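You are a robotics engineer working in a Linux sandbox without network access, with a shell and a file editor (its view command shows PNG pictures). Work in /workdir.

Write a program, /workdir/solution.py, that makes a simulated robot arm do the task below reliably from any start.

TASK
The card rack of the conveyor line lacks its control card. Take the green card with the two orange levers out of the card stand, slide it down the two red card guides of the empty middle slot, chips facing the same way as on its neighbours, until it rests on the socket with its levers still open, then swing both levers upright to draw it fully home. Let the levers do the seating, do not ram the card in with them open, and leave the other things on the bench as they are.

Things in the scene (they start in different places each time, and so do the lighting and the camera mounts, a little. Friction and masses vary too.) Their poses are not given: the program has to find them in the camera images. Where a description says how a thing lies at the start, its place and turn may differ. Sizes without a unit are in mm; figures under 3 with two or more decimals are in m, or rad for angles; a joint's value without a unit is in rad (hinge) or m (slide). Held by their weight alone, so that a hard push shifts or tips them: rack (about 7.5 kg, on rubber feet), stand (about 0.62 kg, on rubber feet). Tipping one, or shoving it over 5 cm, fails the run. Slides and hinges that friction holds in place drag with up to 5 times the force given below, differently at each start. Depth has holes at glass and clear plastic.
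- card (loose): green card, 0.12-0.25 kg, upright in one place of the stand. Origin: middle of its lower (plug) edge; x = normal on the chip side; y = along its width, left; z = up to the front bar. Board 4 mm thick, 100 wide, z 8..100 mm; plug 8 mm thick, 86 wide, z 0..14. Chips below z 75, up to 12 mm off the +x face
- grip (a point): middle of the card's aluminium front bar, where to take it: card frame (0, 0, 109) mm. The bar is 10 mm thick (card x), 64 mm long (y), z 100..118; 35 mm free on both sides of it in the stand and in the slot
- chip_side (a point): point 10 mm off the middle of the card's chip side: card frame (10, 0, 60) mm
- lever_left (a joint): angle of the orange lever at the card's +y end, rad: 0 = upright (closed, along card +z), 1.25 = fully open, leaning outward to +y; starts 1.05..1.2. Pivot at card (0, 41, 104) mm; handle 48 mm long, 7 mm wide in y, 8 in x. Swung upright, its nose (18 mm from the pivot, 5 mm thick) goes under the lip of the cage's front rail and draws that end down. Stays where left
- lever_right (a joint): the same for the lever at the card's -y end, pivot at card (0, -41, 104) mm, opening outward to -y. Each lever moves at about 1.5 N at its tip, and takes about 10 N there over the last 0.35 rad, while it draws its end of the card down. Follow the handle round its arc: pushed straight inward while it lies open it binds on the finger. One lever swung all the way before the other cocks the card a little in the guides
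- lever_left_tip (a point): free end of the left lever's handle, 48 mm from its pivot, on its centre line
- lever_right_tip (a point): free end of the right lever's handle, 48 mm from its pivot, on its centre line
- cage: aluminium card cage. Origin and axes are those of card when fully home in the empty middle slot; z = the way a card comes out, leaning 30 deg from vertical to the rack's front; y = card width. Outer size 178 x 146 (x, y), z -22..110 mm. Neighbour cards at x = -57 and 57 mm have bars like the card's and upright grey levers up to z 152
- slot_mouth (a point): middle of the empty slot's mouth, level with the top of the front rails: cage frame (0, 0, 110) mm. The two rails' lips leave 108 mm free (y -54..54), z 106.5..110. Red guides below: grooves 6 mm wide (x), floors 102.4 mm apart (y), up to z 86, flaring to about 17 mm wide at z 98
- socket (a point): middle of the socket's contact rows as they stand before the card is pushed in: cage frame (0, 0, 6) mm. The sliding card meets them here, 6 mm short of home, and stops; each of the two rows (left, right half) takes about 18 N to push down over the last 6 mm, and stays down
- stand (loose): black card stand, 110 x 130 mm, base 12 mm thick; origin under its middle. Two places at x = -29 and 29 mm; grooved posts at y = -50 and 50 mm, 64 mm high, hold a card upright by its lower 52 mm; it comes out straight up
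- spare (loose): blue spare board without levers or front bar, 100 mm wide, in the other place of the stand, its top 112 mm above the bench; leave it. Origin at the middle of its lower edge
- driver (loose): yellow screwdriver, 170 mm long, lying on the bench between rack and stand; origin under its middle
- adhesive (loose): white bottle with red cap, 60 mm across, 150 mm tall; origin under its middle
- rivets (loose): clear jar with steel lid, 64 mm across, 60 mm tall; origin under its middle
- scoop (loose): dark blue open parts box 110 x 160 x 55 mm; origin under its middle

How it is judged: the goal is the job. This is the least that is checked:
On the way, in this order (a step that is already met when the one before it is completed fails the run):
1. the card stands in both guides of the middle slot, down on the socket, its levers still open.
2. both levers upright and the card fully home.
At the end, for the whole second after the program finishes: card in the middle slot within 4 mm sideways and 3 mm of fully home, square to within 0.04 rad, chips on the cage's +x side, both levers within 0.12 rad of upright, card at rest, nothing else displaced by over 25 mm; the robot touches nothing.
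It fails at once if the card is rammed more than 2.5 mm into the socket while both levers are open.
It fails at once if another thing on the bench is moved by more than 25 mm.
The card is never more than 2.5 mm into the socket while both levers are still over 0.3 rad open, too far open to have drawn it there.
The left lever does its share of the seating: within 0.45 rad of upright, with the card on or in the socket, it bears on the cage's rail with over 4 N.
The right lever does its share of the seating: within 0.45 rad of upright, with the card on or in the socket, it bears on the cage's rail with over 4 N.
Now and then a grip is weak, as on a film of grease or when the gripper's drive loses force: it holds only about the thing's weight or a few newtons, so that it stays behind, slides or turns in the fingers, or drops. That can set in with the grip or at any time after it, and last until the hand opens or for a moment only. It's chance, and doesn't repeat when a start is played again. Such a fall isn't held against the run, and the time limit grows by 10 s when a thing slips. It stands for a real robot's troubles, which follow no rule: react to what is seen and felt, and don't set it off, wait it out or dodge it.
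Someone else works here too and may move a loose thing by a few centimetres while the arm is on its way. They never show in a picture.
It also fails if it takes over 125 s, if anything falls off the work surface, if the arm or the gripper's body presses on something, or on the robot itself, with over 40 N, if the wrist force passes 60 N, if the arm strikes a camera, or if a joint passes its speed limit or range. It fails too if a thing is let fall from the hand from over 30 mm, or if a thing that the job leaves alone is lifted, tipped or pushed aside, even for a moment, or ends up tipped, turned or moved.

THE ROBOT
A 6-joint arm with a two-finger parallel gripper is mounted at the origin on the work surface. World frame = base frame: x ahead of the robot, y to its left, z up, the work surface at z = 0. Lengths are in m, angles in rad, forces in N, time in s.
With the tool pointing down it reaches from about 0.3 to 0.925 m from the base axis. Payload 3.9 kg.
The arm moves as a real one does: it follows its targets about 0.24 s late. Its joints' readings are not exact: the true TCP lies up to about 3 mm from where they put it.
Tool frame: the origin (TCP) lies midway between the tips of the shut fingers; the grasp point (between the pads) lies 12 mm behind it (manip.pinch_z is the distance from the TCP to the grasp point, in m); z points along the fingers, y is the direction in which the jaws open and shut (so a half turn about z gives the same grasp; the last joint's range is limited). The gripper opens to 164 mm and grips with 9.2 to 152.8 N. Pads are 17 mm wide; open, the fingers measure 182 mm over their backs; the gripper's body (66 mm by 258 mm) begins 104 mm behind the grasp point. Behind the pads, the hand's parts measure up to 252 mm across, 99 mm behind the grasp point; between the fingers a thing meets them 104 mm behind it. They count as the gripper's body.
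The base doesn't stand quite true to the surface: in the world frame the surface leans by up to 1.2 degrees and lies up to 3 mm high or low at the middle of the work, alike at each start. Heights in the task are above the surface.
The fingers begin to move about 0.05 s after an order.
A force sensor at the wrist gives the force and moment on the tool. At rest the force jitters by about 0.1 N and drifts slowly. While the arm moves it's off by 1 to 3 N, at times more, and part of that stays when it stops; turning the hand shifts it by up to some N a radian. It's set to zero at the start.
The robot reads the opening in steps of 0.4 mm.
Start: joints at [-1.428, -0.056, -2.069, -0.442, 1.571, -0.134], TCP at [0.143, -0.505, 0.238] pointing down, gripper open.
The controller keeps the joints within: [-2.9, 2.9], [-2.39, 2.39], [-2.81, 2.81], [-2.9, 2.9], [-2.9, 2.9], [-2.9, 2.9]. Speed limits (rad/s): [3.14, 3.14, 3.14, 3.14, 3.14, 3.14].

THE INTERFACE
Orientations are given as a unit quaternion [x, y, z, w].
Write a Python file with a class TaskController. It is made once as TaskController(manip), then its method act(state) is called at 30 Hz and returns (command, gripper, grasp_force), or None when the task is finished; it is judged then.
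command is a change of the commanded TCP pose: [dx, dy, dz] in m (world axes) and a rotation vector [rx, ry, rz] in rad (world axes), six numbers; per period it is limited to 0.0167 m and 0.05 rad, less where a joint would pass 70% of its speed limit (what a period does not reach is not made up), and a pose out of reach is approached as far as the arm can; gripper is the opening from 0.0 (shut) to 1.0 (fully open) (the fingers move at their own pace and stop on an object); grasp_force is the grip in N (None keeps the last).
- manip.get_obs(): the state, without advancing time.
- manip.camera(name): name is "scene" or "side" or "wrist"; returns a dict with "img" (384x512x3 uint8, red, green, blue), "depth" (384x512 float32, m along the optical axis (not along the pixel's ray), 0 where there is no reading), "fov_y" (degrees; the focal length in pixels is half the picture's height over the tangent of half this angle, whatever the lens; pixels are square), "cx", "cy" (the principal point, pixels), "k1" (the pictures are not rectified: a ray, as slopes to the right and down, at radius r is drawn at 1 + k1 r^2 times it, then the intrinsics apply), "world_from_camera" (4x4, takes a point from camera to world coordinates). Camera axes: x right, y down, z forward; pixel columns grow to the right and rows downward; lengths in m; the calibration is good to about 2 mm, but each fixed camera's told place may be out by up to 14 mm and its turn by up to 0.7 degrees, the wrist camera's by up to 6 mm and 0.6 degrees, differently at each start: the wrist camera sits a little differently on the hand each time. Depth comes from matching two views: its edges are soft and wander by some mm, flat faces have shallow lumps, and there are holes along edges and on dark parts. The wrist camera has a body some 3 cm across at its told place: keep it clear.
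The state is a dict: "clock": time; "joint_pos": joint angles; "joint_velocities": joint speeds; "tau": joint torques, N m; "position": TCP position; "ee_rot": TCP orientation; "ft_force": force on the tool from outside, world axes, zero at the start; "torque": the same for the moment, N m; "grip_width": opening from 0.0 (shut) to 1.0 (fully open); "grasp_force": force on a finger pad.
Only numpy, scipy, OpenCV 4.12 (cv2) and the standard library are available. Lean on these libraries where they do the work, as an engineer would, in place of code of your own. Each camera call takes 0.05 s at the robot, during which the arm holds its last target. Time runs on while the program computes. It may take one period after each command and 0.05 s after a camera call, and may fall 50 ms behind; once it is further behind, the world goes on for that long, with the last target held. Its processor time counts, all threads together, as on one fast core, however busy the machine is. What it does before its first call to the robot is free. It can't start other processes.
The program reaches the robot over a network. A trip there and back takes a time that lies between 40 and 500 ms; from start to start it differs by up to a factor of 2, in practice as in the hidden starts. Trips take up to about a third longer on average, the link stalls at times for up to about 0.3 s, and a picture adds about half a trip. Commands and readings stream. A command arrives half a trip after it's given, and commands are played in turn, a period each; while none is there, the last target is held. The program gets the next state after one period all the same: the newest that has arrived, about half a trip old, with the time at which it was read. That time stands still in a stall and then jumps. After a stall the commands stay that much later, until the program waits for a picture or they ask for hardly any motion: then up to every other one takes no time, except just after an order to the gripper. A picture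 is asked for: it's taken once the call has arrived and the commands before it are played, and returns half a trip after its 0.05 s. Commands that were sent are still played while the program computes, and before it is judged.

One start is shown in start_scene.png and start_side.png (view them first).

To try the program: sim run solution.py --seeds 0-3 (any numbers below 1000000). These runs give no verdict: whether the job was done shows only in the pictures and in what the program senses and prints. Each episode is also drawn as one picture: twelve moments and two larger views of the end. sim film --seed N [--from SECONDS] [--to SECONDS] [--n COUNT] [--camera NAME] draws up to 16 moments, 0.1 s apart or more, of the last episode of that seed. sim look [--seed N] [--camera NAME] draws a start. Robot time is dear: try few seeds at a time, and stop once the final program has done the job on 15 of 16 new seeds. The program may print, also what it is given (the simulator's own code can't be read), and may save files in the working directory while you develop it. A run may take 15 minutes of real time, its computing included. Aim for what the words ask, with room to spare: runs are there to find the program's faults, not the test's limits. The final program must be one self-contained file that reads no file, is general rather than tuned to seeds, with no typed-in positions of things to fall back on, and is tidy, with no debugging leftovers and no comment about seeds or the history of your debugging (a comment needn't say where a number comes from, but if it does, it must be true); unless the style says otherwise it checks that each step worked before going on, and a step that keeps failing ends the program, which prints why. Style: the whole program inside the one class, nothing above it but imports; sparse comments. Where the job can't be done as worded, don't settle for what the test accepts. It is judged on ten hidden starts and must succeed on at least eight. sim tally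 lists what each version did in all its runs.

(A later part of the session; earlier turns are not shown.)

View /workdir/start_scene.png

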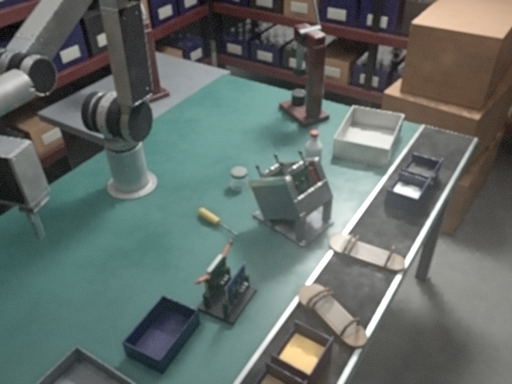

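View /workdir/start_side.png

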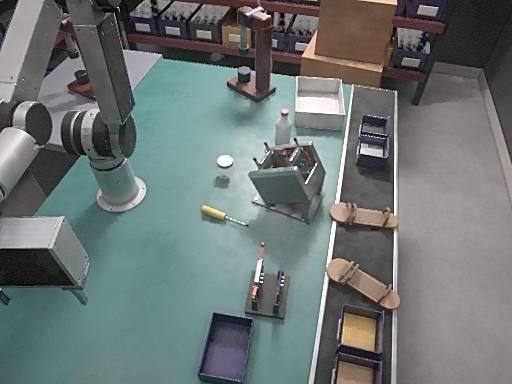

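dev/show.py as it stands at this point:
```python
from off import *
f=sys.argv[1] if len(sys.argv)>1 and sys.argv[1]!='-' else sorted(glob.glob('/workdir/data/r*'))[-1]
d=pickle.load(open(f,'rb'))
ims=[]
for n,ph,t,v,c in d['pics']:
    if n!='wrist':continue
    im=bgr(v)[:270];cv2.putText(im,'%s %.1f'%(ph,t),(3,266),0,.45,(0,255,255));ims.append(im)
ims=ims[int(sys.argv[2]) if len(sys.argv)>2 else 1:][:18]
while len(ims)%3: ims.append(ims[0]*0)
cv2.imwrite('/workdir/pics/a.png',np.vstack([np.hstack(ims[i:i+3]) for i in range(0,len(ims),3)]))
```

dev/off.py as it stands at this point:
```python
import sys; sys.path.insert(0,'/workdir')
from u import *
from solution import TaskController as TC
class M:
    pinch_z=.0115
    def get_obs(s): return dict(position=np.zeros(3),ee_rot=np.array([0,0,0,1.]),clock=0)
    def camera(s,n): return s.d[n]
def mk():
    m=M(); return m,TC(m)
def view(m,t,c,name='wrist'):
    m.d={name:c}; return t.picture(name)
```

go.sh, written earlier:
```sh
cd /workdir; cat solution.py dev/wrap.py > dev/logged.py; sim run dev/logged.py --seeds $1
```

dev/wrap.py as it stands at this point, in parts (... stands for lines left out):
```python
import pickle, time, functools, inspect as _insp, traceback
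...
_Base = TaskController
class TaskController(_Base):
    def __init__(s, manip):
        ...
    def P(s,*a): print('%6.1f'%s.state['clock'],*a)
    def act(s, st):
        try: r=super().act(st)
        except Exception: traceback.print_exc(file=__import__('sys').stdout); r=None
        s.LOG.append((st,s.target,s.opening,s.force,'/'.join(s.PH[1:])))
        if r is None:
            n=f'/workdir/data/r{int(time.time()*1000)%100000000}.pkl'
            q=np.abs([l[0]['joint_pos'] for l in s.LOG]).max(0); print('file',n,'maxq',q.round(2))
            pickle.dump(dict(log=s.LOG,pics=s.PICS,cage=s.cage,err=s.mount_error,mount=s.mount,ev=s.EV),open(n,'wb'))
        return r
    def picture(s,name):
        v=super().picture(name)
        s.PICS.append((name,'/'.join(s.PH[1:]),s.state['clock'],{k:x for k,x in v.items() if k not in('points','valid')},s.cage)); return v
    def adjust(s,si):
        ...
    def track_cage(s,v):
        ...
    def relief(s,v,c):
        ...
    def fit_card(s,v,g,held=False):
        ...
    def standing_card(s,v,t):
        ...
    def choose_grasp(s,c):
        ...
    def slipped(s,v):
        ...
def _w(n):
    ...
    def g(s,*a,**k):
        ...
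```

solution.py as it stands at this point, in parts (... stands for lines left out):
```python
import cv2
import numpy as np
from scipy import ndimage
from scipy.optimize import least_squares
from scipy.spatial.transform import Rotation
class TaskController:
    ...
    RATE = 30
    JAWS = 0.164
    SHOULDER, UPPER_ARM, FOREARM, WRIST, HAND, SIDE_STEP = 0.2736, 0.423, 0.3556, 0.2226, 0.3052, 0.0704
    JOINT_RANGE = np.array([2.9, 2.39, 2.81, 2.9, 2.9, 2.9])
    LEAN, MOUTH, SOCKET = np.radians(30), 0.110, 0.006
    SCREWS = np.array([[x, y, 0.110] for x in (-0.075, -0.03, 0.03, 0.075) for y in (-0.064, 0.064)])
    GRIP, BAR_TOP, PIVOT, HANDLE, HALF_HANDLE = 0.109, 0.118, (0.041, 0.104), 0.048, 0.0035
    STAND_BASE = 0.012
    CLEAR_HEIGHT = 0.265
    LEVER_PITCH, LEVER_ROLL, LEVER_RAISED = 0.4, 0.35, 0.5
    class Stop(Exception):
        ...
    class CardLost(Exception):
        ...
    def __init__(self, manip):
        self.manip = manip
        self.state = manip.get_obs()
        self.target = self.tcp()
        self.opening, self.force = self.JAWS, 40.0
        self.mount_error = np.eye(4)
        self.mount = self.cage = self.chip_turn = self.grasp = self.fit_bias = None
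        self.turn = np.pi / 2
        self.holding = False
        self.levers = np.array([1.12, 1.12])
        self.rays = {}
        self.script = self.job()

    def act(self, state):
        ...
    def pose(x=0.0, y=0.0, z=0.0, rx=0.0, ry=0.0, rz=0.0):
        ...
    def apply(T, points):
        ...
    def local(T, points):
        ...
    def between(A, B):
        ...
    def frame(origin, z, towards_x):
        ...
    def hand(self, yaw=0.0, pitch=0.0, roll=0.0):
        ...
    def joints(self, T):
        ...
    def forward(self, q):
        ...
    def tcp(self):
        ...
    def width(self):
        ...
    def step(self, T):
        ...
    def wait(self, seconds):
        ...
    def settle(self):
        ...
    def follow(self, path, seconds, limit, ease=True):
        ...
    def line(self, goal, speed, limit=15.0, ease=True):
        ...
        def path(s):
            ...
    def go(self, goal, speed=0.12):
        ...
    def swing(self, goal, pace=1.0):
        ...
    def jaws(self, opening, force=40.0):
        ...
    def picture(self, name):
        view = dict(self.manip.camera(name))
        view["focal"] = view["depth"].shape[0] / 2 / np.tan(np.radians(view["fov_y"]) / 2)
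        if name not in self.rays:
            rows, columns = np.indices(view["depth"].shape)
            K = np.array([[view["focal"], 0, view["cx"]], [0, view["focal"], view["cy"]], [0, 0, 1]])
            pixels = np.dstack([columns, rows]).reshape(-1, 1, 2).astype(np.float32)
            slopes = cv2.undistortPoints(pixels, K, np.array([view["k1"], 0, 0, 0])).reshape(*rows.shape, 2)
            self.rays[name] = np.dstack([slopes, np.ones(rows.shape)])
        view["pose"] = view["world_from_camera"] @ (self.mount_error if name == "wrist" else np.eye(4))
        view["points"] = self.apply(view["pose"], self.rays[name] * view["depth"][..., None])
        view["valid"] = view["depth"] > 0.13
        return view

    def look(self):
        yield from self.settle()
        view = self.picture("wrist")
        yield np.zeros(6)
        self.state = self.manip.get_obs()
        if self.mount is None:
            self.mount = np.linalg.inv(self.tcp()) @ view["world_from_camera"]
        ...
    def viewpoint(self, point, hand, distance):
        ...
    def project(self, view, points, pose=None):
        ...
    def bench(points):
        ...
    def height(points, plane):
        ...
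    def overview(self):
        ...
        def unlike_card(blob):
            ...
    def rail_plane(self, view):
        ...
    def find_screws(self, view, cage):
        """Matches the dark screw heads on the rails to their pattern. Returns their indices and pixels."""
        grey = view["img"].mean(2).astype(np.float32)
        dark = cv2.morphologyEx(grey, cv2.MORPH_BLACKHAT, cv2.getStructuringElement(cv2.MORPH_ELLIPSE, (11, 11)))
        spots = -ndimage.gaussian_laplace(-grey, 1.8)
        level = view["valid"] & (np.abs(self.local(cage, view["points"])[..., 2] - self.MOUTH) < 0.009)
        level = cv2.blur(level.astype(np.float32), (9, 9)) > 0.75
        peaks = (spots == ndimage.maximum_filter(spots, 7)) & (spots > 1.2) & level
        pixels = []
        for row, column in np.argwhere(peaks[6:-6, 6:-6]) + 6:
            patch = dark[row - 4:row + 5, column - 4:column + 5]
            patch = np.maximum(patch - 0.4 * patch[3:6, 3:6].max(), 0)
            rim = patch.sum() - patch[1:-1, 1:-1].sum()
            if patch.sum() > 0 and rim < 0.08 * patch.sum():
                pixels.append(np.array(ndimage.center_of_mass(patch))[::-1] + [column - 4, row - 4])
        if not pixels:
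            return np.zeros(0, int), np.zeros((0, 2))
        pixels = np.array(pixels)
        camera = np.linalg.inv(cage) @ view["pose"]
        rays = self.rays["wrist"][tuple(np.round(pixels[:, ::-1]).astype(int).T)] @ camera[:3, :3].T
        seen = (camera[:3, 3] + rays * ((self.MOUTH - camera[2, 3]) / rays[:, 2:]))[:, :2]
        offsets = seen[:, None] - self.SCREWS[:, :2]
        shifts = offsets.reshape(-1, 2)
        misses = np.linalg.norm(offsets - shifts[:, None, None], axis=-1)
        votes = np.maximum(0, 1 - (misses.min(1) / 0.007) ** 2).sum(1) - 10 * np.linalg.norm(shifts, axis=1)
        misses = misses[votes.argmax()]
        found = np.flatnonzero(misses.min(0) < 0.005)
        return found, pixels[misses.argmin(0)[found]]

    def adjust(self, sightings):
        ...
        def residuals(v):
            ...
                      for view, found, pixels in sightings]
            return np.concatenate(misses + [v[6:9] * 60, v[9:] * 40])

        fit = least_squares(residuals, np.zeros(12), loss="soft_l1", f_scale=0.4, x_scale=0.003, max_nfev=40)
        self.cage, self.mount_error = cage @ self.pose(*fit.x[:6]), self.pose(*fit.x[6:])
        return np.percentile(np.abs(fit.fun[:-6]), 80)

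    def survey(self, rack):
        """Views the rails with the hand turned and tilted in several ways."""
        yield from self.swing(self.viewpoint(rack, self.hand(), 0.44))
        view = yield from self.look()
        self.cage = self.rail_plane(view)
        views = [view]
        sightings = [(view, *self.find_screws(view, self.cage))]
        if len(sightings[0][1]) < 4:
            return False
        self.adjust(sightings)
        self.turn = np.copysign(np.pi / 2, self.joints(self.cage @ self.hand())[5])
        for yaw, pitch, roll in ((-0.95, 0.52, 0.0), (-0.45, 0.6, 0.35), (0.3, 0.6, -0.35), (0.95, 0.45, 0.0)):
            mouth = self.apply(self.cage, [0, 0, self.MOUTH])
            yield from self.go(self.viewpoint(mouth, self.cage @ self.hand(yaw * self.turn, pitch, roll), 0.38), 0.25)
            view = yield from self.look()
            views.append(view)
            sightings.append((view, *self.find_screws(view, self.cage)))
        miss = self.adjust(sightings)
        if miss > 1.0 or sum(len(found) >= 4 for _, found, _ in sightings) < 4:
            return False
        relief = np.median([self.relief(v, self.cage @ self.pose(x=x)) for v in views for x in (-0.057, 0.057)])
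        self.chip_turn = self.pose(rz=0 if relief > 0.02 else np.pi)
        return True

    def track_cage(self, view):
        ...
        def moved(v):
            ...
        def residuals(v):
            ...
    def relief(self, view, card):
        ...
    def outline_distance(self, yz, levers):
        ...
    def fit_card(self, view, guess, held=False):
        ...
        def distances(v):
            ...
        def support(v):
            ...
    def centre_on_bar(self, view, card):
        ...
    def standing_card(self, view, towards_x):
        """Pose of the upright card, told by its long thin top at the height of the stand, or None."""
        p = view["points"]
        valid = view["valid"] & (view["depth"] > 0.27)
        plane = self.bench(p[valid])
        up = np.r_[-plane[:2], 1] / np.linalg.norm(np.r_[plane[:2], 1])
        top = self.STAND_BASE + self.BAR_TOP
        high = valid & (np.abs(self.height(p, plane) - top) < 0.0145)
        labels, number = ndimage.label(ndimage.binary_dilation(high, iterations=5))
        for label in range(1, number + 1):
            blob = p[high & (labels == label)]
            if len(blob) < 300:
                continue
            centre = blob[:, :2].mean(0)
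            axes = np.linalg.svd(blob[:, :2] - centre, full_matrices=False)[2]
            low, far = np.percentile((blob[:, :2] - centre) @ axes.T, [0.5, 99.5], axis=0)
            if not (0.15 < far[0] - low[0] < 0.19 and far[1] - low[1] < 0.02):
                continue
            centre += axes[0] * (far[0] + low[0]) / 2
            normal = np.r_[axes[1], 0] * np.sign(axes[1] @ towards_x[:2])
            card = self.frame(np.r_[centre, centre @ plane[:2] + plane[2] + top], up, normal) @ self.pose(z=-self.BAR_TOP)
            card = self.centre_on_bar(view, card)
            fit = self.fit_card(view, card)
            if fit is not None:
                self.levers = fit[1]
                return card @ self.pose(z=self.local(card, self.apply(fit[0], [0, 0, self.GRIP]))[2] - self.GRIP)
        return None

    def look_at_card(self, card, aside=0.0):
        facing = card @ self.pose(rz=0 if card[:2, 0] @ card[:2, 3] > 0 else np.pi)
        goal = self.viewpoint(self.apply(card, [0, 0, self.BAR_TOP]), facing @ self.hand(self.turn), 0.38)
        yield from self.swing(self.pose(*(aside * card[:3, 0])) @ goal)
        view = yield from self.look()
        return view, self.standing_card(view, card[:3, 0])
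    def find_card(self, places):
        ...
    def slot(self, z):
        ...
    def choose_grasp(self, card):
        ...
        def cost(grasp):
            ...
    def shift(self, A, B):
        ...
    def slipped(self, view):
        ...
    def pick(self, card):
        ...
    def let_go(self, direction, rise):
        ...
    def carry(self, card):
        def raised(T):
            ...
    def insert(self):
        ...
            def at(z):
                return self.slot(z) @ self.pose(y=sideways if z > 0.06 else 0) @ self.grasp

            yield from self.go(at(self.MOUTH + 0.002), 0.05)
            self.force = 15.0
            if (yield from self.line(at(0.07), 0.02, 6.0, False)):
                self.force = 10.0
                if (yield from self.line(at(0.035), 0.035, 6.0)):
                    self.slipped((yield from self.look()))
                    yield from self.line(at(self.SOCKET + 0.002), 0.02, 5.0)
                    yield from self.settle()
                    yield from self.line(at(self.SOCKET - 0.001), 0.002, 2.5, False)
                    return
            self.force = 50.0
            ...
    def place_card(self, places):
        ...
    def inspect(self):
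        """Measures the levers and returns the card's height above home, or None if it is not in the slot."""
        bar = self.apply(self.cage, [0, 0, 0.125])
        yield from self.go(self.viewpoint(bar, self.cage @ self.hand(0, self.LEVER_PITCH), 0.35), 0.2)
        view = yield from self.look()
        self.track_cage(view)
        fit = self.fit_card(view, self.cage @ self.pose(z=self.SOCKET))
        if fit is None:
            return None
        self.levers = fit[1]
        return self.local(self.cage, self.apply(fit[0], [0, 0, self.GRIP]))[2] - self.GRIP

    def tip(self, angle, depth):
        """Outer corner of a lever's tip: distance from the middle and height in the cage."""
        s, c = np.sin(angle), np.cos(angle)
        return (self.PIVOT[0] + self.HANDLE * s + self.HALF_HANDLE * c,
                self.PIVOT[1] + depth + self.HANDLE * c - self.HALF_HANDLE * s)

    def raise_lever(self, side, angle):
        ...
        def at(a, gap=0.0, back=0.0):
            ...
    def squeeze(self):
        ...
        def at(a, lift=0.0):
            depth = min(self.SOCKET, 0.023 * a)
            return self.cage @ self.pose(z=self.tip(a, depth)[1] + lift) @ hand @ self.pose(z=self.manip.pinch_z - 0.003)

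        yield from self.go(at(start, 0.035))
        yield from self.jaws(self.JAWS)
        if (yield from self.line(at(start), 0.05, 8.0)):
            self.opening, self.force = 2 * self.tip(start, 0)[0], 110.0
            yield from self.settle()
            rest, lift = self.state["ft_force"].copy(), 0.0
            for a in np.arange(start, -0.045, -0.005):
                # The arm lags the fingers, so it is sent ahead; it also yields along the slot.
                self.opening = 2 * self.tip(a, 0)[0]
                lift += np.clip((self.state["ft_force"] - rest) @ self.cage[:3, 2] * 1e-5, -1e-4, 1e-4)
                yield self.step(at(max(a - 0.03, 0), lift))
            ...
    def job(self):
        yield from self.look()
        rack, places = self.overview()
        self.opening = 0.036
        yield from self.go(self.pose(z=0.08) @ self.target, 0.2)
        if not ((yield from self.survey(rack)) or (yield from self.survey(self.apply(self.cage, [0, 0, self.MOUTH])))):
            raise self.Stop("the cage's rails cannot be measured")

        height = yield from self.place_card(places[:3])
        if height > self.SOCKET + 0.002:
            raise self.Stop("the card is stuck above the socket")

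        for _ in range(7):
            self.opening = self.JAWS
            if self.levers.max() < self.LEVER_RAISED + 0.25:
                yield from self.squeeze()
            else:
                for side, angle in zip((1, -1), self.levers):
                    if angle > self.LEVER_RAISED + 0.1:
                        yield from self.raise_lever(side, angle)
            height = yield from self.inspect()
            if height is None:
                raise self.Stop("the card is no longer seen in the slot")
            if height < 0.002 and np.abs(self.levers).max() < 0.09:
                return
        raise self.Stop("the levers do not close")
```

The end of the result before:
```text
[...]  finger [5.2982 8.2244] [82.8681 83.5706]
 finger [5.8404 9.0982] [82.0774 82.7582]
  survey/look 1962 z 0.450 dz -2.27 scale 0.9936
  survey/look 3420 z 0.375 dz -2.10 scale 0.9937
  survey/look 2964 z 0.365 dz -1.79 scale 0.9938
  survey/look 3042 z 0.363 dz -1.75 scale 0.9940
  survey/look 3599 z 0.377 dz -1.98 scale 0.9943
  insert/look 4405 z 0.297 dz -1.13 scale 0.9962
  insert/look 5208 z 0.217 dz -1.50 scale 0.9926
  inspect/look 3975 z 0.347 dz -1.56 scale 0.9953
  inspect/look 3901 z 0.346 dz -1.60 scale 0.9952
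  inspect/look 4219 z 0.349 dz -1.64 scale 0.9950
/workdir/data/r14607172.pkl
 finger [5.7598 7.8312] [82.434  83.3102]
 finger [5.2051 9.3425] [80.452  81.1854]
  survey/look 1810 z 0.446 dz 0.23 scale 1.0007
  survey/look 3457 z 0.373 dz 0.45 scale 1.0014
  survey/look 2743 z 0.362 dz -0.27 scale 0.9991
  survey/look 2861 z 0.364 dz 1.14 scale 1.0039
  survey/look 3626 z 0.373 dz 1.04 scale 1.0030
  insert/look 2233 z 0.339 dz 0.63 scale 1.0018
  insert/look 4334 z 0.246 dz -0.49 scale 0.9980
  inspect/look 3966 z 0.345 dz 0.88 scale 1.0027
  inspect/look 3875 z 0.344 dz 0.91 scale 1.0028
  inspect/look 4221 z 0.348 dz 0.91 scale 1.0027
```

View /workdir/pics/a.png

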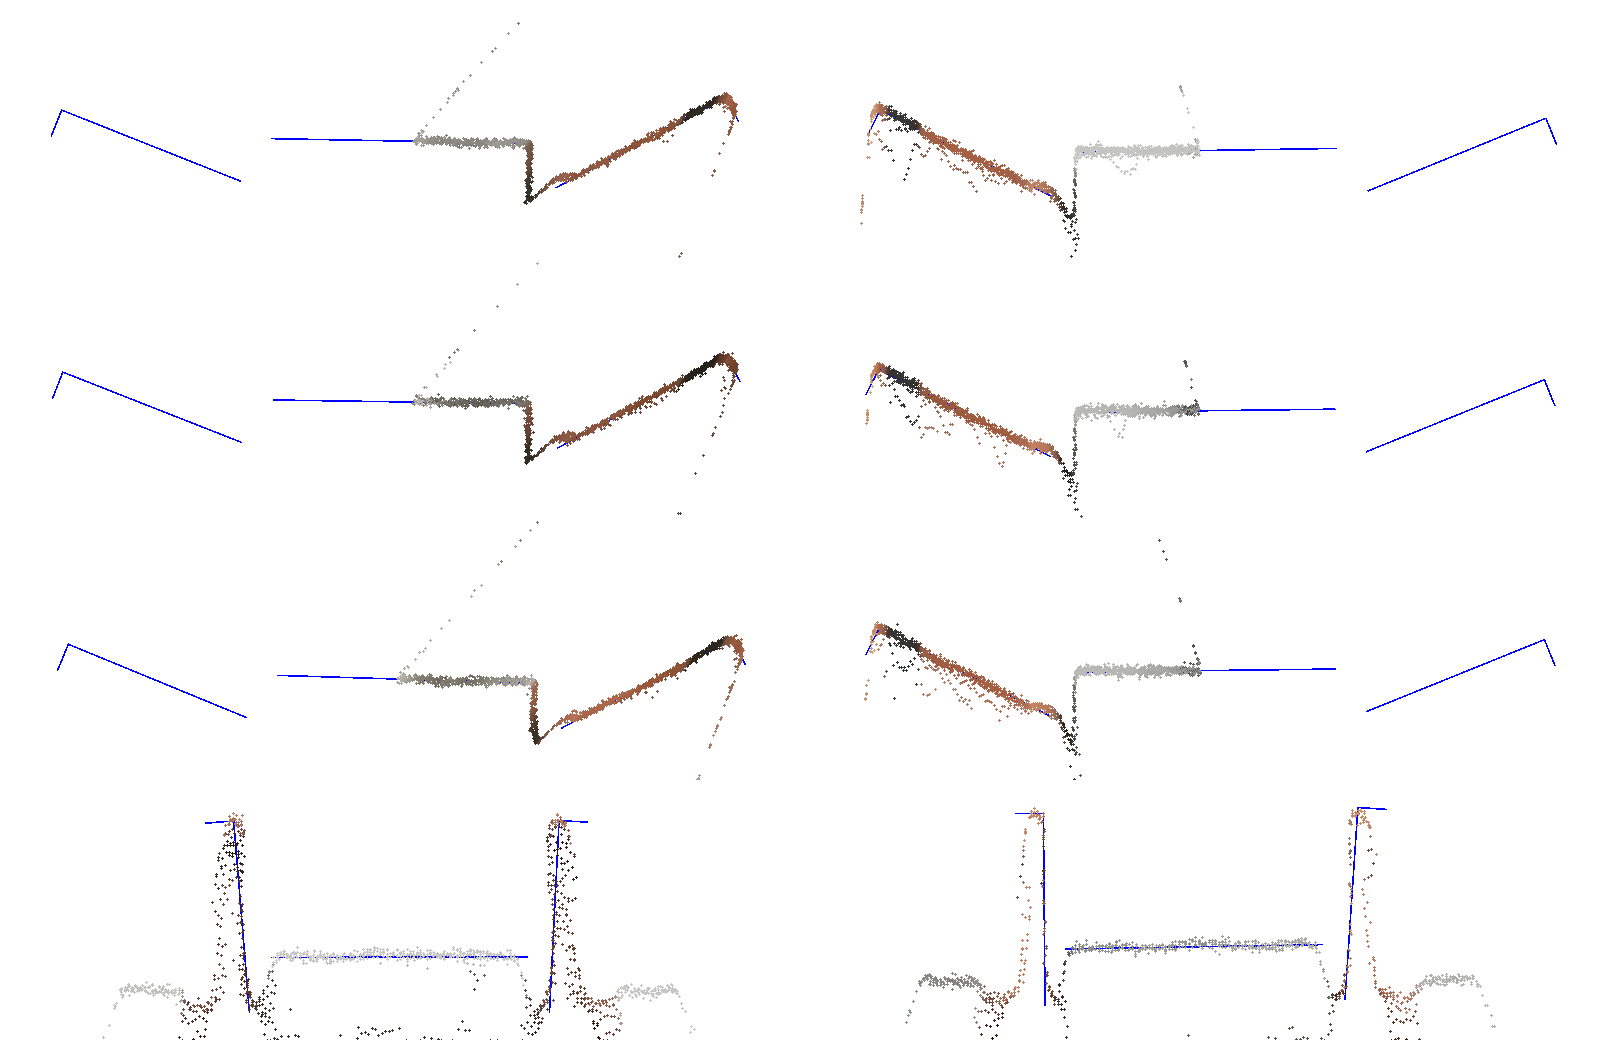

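```bash
cd /workdir; cat > dev/ed.py <<'E'
s=open('/workdir/solution.py').read()
def rep(a,b):
    global s
    assert s.count(a)==1,(s.count(a),a)
    s=s.replace(a,b)
def block(a,b,new):
    global s
    i=s.index(a); j=s.index(b,i) if b else len(s)
    s=s[:i]+new+s[j:]
def save(): open('/workdir/solution.py','w').write(s)
E
cd dev; python3 - <<'E'
from ed import *
rep("        self.mount_error = np.eye(4)\n","        self.mount_error, self.depth_scale = np.eye(4), 1.0\n")
block('        view["pose"] = view["world_from_camera"] @ (self','    def look(','''        view["valid"] = view["depth"] > 0.13
        view["rays"] = self.rays[name]
        return self.lift(view, self.mount_error, self.depth_scale) if name == "wrist" else self.lift(view, np.eye(4), 1)

    def lift(self, view, mount_error, depth_scale):
        view["pose"] = view["world_from_camera"] @ mount_error
        view["points"] = self.apply(view["pose"], view["rays"] * (depth_scale * view["depth"][..., None]))
        return view

''')
rep('rays = self.rays["wrist"][tuple','rays = view["rays"][tuple')
rep("""        relief = np.median([self.relief(v, self.cage""","""        self.depth_scale = np.median([self.rail_scale(self.lift(v, self.mount_error, 1)) for v in views])
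        views = [self.lift(v, self.mount_error, self.depth_scale) for v in views]
        relief = np.median([self.relief(v, self.cage""")
rep("""    def survey(self, rack):""","""    def rail_scale(self, view):
        \"\"\"Factor on the depth that puts the rails where their screws say they are.\"\"\"
        x, y, z = self.local(self.cage, view["points"][view["valid"]]).T
        rail = z[(np.abs(x) < 0.08) & (np.abs(np.abs(y) - 0.064) < 0.005) & (np.abs(z - self.MOUTH) < 0.006)]
        camera = self.local(self.cage, view["pose"][:3, 3])[2]
        return (camera - self.MOUTH) / (camera - np.median(rail)) if len(rail) else 1.0

    def survey(self, rack):""")
rep("""                    yield from self.line(at(self.SOCKET + 0.002), 0.02, 5.0)
                    yield from self.settle()
                    yield from self.line(at(self.SOCKET - 0.001), 0.002, 2.5, False)
                    return
""","""                    free = self.state["ft_force"].copy()
                    yield from self.line(at(self.SOCKET + 0.002), 0.016, 4.0)
                    yield from self.settle()
                    if (self.state["ft_force"] - free) @ self.cage[:3, 2] < 2.0:
                        yield from self.line(at(self.SOCKET - 0.0005), 0.002, 2.0, False)
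                    return
""")
rep("""        self.levers = fit[1]
        return self.local(self.cage, self.apply(fit[0], [0, 0, self.GRIP]))[2] - self.GRIP
""","""        self.levers = fit[1]
        height = self.local(self.cage, self.apply(fit[0], [0, 0, self.GRIP]))[2] - self.GRIP
        # The flanks of an upright lever smear in the depth picture; its tip does not.
        x, y, z = self.local(self.cage, view["points"][view["valid"]]).T
        for i, side in enumerate((1, -1)):
            tip = side * y[(np.abs(x) < 0.003) & (side * y > 0.025) & (z > height + self.PIVOT[1] + self.HANDLE - 0.004)]
            if self.levers[i] < 0.25 and len(tip) >= 5:
                self.levers[i] = (np.median(tip) - self.PIVOT[0]) / self.HANDLE
        return height
""")
rep("0.023 * a)","0.02 * a)")
rep("""                lift += np.clip((self.state["ft_force"] - rest) @ self.cage[:3, 2] * 1e-5, -1e-4, 1e-4)
""","""                push = (self.state["ft_force"] - rest) @ self.cage[:3, 2]
                lift += np.clip((push - np.clip(push, -12, 5)) * 6e-6, -1e-4, 1e-4)
""")
rep("np.abs(self.levers).max() < 0.09","np.abs(self.levers).max() < 0.08")
save()
s=open('wrap.py').read()
s=s.replace("('points','valid')","('points','valid','rays')").replace("err=s.mount_error,","err=s.mount_error,sc=s.depth_scale,")
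s+='''
_insp0=TaskController.inspect
def _i(s):
    r=yield from _insp0(s); s.P('levers',s.levers.round(3)); return r
TaskController.inspect=_i
_act0=TaskController.act
def _a(s,st):
    weak=s.holding and st['grasp_force']<.8*min([l[3] for l in s.LOG[-45:]]+[s.force])
    if weak!=getattr(s,'WK',False): s.WK=weak; s.P('WEAK',weak,st['grasp_force'])
    return _act0(s,st)
TaskController.act=_a
'''
open('wrap.py','w').write(s)
E
bash go.sh 4,5,7 || true
```

```text
seed 4: stopped at 125.01 s: out of time (125.01 s, 0.61 s of it while the program computed)
  peaks (forces smoothed over 0.04 s; joint_speed as a share of its limit): {'wrist_N': 13.29, 'joint_speed': 0.45}
  printed:
       5.4 adjust [5] miss 0.03 [-0.  0.  0. -0. -0.  0.] mouth [ 0.4843 -0.1255  0.1677]
      17.3 adjust [5, 8, 5, 7, 8] miss 0.25 [ 0.1918  2.4277 -3.2729  1.4041 -2.4428 15.6706] mouth [ 0.4835 -0.1248  0.1709]
    0.058 0.070 0.070 0.072 0.078 0.078 0.063 0.068 0.052 0.085   17.3 end survey True maxF 3.6
      20.2 fit False (array([ 2.7, -1.2, 11.4]), array([1.23, 1.21]))
      20.2 card [579.8 281.  126.7] [0.9726 0.2325 0.0101]
      22.4 fit False (array([-0.3, -0.5,  6.1]), array([1.19, 1.16]))
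      22.4 card [579.7 282.4 125.8] [0.9703 0.2417 0.0125]
    0.059   24.8 fit False (array([-0.2, -0.3, -6. ]), array([1.16, 1.2 ]))
      24.8 card [579.  280.7 127.5] [0.9691 0.2467 0.0081]
    0.000   26.9 fit False (array([ 1.9, -0.8,  5.4]), array([1.18, 1.19]))
      26.9 card [579.3 281.6 126.5] [0.9702 0.242  0.0108]
      26.9 end find_card  maxF 4.3
      26.9 grasp x [ 0.     -0.9801 -0.1987] z [-0.      0.1987 -0.9801]
      29.6 fit True (array([ 1.4, -0.5,  2.3]), array([1.18, 1.19]))
      32.7 fit True (array([ 1. , -1.1, -4.4]), array([1.18, 1.19]))
      34.7 fit True (array([ 1.1, -0.9,  1. ]), array([1.18, 1.19]))
      34.7 slipped False w 0.0095
      34.7 end pick True maxF 4.7
      38.8 end carry None maxF 5.4
      40.2 track 6 [-0.5 -0.  -2.2]
      40.2 fit True (array([ 1.3, -1. , -2.3]), array([1.18, 1.19]))
      40.2 slipped False w 0.0095
      45.1 fit True (array([ 1.2, -0.9, -1.7]), array([1.18, 1.19]))
      45.1 slipped False w 0.0099
      48.7 end insert None maxF 4.9
      50.2 end let_go None maxF 2.8
      53.5 track 8 [ 0.4 -0.3  1.4]
      53.5 fit False (array([2.1, 0.2, 3.8]), array([1.14, 1.2 ]))
      53.5 end inspect 0.006227934063157067 maxF 2.9
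      53.5 levers [1.142 1.202]
      60.0 end raise_lever None maxF 13.5
      65.8 end raise_lever None maxF 8.8
      67.8 track 8 [0.  0.  0.3]
      67.8 fit False (array([-0. ,  0.1, -5.4]), array([0.64, 0.74]))
      67.8 end inspect 0.006089380611179446 maxF 5.0
      67.8 levers [0.639 0.742]
      77.7 end squeeze None maxF 10.4
      79.7 track 8 [-0.  -0.   0.2]
      79.7 fit False (array([-0.9, -5.7, -0.4]), array([ 0.03, -0.02]))
      79.7 end inspect 0.000337162376276845 maxF 3.4
      79.7 levers [0.521 0.064]
      88.0 end squeeze None maxF 5.5
      89.9 track 8 [-0.  -0.  -0.2]
      89.9 fit False (array([-0.4, -5.5, -7.2]), array([-0.  ,  0.03]))
      89.9 end inspect 0.00047811694633558 maxF 3.5
      89.9 levers [0.52  0.079]
      98.2 end squeeze None maxF 5.4
     100.1 track 8 [0.  0.  0.2]
     100.1 fit False (array([ 0.2, -5.4, -2.6]), array([-0.01,  0.04]))
     100.1 end inspect 0.0005624223442059761 maxF 2.9
     100.1 levers [0.508 0.075]
     108.3 end squeeze None maxF 5.7
     110.4 track 8 [-0. -0.  0.]
     110.4 fit False (array([-0.1, -5.5, -2.6]), array([0.  , 0.02]))
     110.4 end inspect 0.0005138491232502679 maxF 2.7
     110.4 levers [0.517 0.081]
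     118.7 end squeeze None maxF 5.3
     120.6 track 8 [-0.  -0.  -0.1]
     120.6 fit False (array([-0.2, -5.6,  0.7]), array([0.  , 0.02]))
     120.6 end inspect 0.00043534958017671377 maxF 3.7
     120.6 levers [0.505 0.05 ]
seed 5: ran (125.75 s, 0.73 s of it while the program computed)
  peaks (forces smoothed over 0.04 s; joint_speed as a share of its limit): {'wrist_N': 10.13, 'joint_speed': 0.44}
  printed:
       5.3 adjust [7] miss 0.07 [ 0.  0. -0. -0.  0. -0.] mouth [ 0.473  -0.0554  0.1692]
      16.2 adjust [7, 8, 5, 7, 8] miss 0.28 [-1.6617  3.8422 -0.1209 -2.6688 -2.3098  6.0693] mouth [ 0.4681 -0.0527  0.1703]
    0.057 0.072 0.066 0.065 0.089 0.074 0.055 0.068 0.074 0.074   16.2 end survey True maxF 4.4
      18.9 fit False (array([ 2.3, -1.8, 26.2]), array([1.2 , 1.14]))
      18.9 card [610.9 288.3 125.5] [0.9947 0.1019 0.011 ]
      20.8 fit False (array([-1.9, -0.6, -6.3]), array([1.14, 1.15]))
      20.8 card [610.9 289.6 125.3] [0.9949 0.0995 0.0137]
    0.068   23.1 fit False (array([ 2.3, -0.6, 11.7]), array([1.12, 1.15]))
      23.1 card [610.1 287.5 126.9] [0.9947 0.1019 0.0104]
    0.000   25.0 fit False (array([ 0.1, -0.8,  1.3]), array([1.12, 1.15]))
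      25.0 card [610.6 288.8 126. ] [0.9951 0.0985 0.0123]
      25.0 end find_card  maxF 4.8
      25.0 grasp x [ 0.     -0.7961 -0.6052] z [-0.      0.6052 -0.7961]
      27.6 fit True (array([ 0.7, -0.9,  5.2]), array([1.12, 1.15]))
      30.5 fit True (array([ 0.5, -1.1,  4.8]), array([1.12, 1.15]))
      32.2 fit True (array([ 0.5, -1.4,  0.7]), array([1.12, 1.15]))
      32.2 slipped False w 0.0095
      32.2 end pick True maxF 3.4
      36.1 end carry None maxF 4.4
      37.2 track 4 [-1.1  1.  -2.7]
      37.2 fit True (array([ 0.7, -1.1,  4.1]), array([1.12, 1.15]))
      37.2 slipped False w 0.0095
      42.0 fit True (array([-0.4, -7.1,  1.6]), array([1.12, 1.15]))
      42.0 slipped True w 0.0099
      45.2 end insert None maxF 3.6
      46.7 end let_go None maxF 8.2
      49.8 track 8 [ 1.3 -1.4  1.5]
      49.8 fit False (array([-0.8,  0.1, -7.2]), array([1.11, 1.15]))
      49.8 end inspect 0.006057969182816578 maxF 2.5
      49.8 levers [1.105 1.154]
      56.1 end raise_lever None maxF 8.8
      61.7 end raise_lever None maxF 11.1
      63.5 track 8 [-0.  0.  0.]
      63.5 fit False (array([-0.3,  0.2,  8.3]), array([0.67, 0.67]))
      63.5 end inspect 0.006178315708726026 maxF 4.0
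      63.5 levers [0.667 0.673]
      72.7 end squeeze None maxF 9.9
      74.4 track 8 [ 0.  -0.   0.6]
      74.4 fit False (array([ 0.8, -5.3,  0.4]), array([0.  , 0.08]))
      74.4 end inspect 0.0006822546436469068 maxF 3.5
      74.4 levers [0.531 0.096]
      82.6 end squeeze None maxF 6.7
      84.3 track 8 [-0.  -0.  -0.1]
      84.3 fit False (array([ 0.3, -5.6, 23. ]), array([0.03, 0.01]))
      84.3 end inspect 0.00037578661280532333 maxF 2.5
      84.3 levers [0.524 0.087]
      92.5 end squeeze None maxF 6.6
      94.2 track 8 [-0.  -0.  -0.1]
      94.2 fit False (array([ 0.3, -5.5,  8.3]), array([0.02, 0.05]))
      94.2 end inspect 0.0004524694870882834 maxF 3.4
      94.2 levers [0.52  0.088]
     102.5 end squeeze None maxF 6.3
     104.3 track 8 [-0.   0.  -0.1]
     104.3 fit False (array([ 0.5, -5.8, 14.9]), array([0.02, 0.05]))
     104.3 end inspect 0.00019787831592406324 maxF 3.0
     104.3 levers [0.516 0.092]
     112.6 end squeeze None maxF 7.1
     114.3 track 8 [-0.   0.   0.1]
     114.3 fit False (array([ 0.8, -5.8, 10.8]), array([0.03, 0.06]))
     114.3 end inspect 0.0002269220639580377 maxF 3.1
     114.3 levers [0.523 0.078]
     122.5 end squeeze None maxF 7.6
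     124.2 track 8 [ 0.  -0.   0.3]
     124.2 fit False (array([ 0.1, -5.5, 12.8]), array([0.03, 0.04]))
     124.2 end inspect 0.0004746003662411541 maxF 3.6
     124.2 levers [0.54  0.081]
    Stopped: the levers do not close
    file /workdir/data/r14785915.pkl maxq [1.43 0.63 2.67 1.   2.38 1.96]
seed 7: stopped at 125.01 s: out of time (125.01 s, 0.62 s of it while the program computed)
  peaks (forces smoothed over 0.04 s; joint_speed as a share of its limit): {'wrist_N': 17.24, 'joint_speed': 0.46}
  printed:
       5.5 adjust [7] miss 0.08 [-0.  0. -0. -0. -0. -0.] mouth [ 0.4434 -0.0587  0.1732]
      17.4 adjust [7, 8, 6, 7, 8] miss 0.29 [ 2.8997 -0.2344  2.4281  4.4227 -6.9827 13.4427] mouth [ 0.4454 -0.0585  0.1701]
    0.066 0.068 0.074 0.072 0.080 0.080 0.059 0.071 0.065 0.092   17.4 end survey True maxF 3.9
      19.8 fit False (array([ 0.3, -0.9, -1.8]), array([1.18, 1.17]))
      19.8 card [458.2 161.2 126.4] [0.9922 0.124  0.0099]
      22.0 fit False (array([-0.7, -0. , -2.1]), array([1.18, 1.13]))
      22.0 card [458.2 162.3 125.6] [0.992  0.1252 0.0123]
    0.072   24.4 fit False (array([ 2.1, -0.2,  7.1]), array([1.15, 1.14]))
      24.4 card [457.2 161.  127.4] [0.9926 0.1209 0.0091]
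    0.000   26.5 fit False (array([ 1.7, -0.1,  4.2]), array([1.18, 1.15]))
      26.5 card [457.7 161.6 126.5] [0.9927 0.1199 0.0092]
      26.5 end find_card  maxF 4.3
      26.5 grasp x [0.     0.7648 0.6442] z [ 0.      0.6442 -0.7648]
      33.1 fit True (array([ -0.9,  -0. , -13.4]), array([1.18, 1.15]))
      36.3 fit True (array([ 0.7, -0.6, -2.1]), array([1.18, 1.15]))
      38.1 fit True (array([ 0.6, -0.6, -4.6]), array([1.18, 1.15]))
      38.1 slipped False w 0.0095
      38.1 end pick True maxF 4.0
      41.3 end carry None maxF 4.8
      42.6 track 3 [-0.8  1.8 -0.6]
      42.6 fit True (array([-0.2, -0.5, -7.4]), array([1.18, 1.15]))
      42.6 slipped False w 0.0095
      47.7 fit True (array([ -0.1,  -0.6, -12.4]), array([1.18, 1.15]))
      47.7 slipped False w 0.0099
      51.2 end insert None maxF 4.7
      52.9 end let_go None maxF 17.8
      57.0 track 8 [ 0.9 -2.1 -0.1]
      57.0 fit False (array([-0.3,  0.3, 12.5]), array([1.2 , 1.12]))
      57.0 end inspect 0.006278596394559605 maxF 2.6
      57.0 levers [1.204 1.116]
      63.4 end raise_lever None maxF 9.5
      69.1 end raise_lever None maxF 12.2
      71.0 track 8 [ 0.   0.1 -0.2]
      71.0 fit False (array([-1.6,  0.3, -6.8]), array([0.66, 0.72]))
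      71.0 end inspect 0.006321385977390778 maxF 6.6
      71.0 levers [0.656 0.721]
      80.6 end squeeze None maxF 10.1
      82.4 track 8 [-0.  -0.1  0.1]
      82.4 fit False (array([-11.2,  -5.5,   6. ]), array([ 1.5, -0.2]))
      82.4 end inspect 0.0005078746542653695 maxF 2.4
      82.4 levers [1.504 0.105]
      88.4 end raise_lever None maxF 3.3
      90.3 track 8 [ 0.   0.1 -0.3]
      90.3 fit False (array([-11.2,  -5.5,  -0.7]), array([ 1.49, -0.23]))
      90.3 end inspect 0.0004925290521625575 maxF 3.2
      90.3 levers [1.489 0.648]
      96.2 end raise_lever None maxF 2.4
     101.8 end raise_lever None maxF 2.6
     103.8 track 8 [ 0.  -0.   0.3]
     103.8 fit False (array([-2. , -5.4,  5.7]), array([0.04, 0.02]))
     103.8 end inspect 0.0006098701328213774 maxF 3.7
     103.8 levers [1.061 0.643]
     109.4 end raise_lever None maxF 2.8
     115.1 end raise_lever None maxF 2.8
     117.0 track 8 [-0.   0.  -0.1]
     117.0 fit False (array([-1.3, -5.5, 11.9]), array([0.02, 0.01]))
     117.0 end inspect 0.00046160334539986636 maxF 3.3
     117.0 levers [1.055 0.652]
     122.7 end raise_lever None maxF 2.7
seed 4 drawn, picture: /workdir/pics/film_28_4.png
seed 5 drawn, picture: /workdir/pics/film_28_5.png
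seed 7 drawn, picture: /workdir/pics/film_28_7.png
3 run
```

```bash
cd /workdir/dev; python3 show.py /workdir/data/r14785915.pkl 9; cat > t3.py <<'E'
from off import *
d=pickle.load(open(sys.argv[1],'rb')); m,t=mk(); t.mount_error=d['err']; t.mount=d['mount']; t.depth_scale=d['sc']; row=[]
for i,g,held,lv,r in d['ev'][-7:-3]:
    v=view(m,t,d['pics'][i][3]); q=t.local(d['cage'],v['points'][v['valid']])*1e3; col=bgr(v)[v['valid']]; k=abs(q[:,0])<3
    im=np.full((600,800,3),255,'u1')
    for a,b in zip(q[k],col[k]): cv2.circle(im,(int(400+4*a[1]),int((245-a[2])*4)),1,(b*.8).tolist(),-1)
    for y in(-41,41):cv2.line(im,(400+4*y,0),(400+4*y,600),(255,200,200))
    row.append(im)
cv2.imwrite('/workdir/pics/b.png',np.vstack([np.hstack(row[:2]),np.hstack(row[2:])]))
E
python3 t3.py /workdir/data/r14785915.pkl
```

View /workdir/pics/a.png

View /workdir/pics/b.png

View /workdir/pics/film_28_7.png

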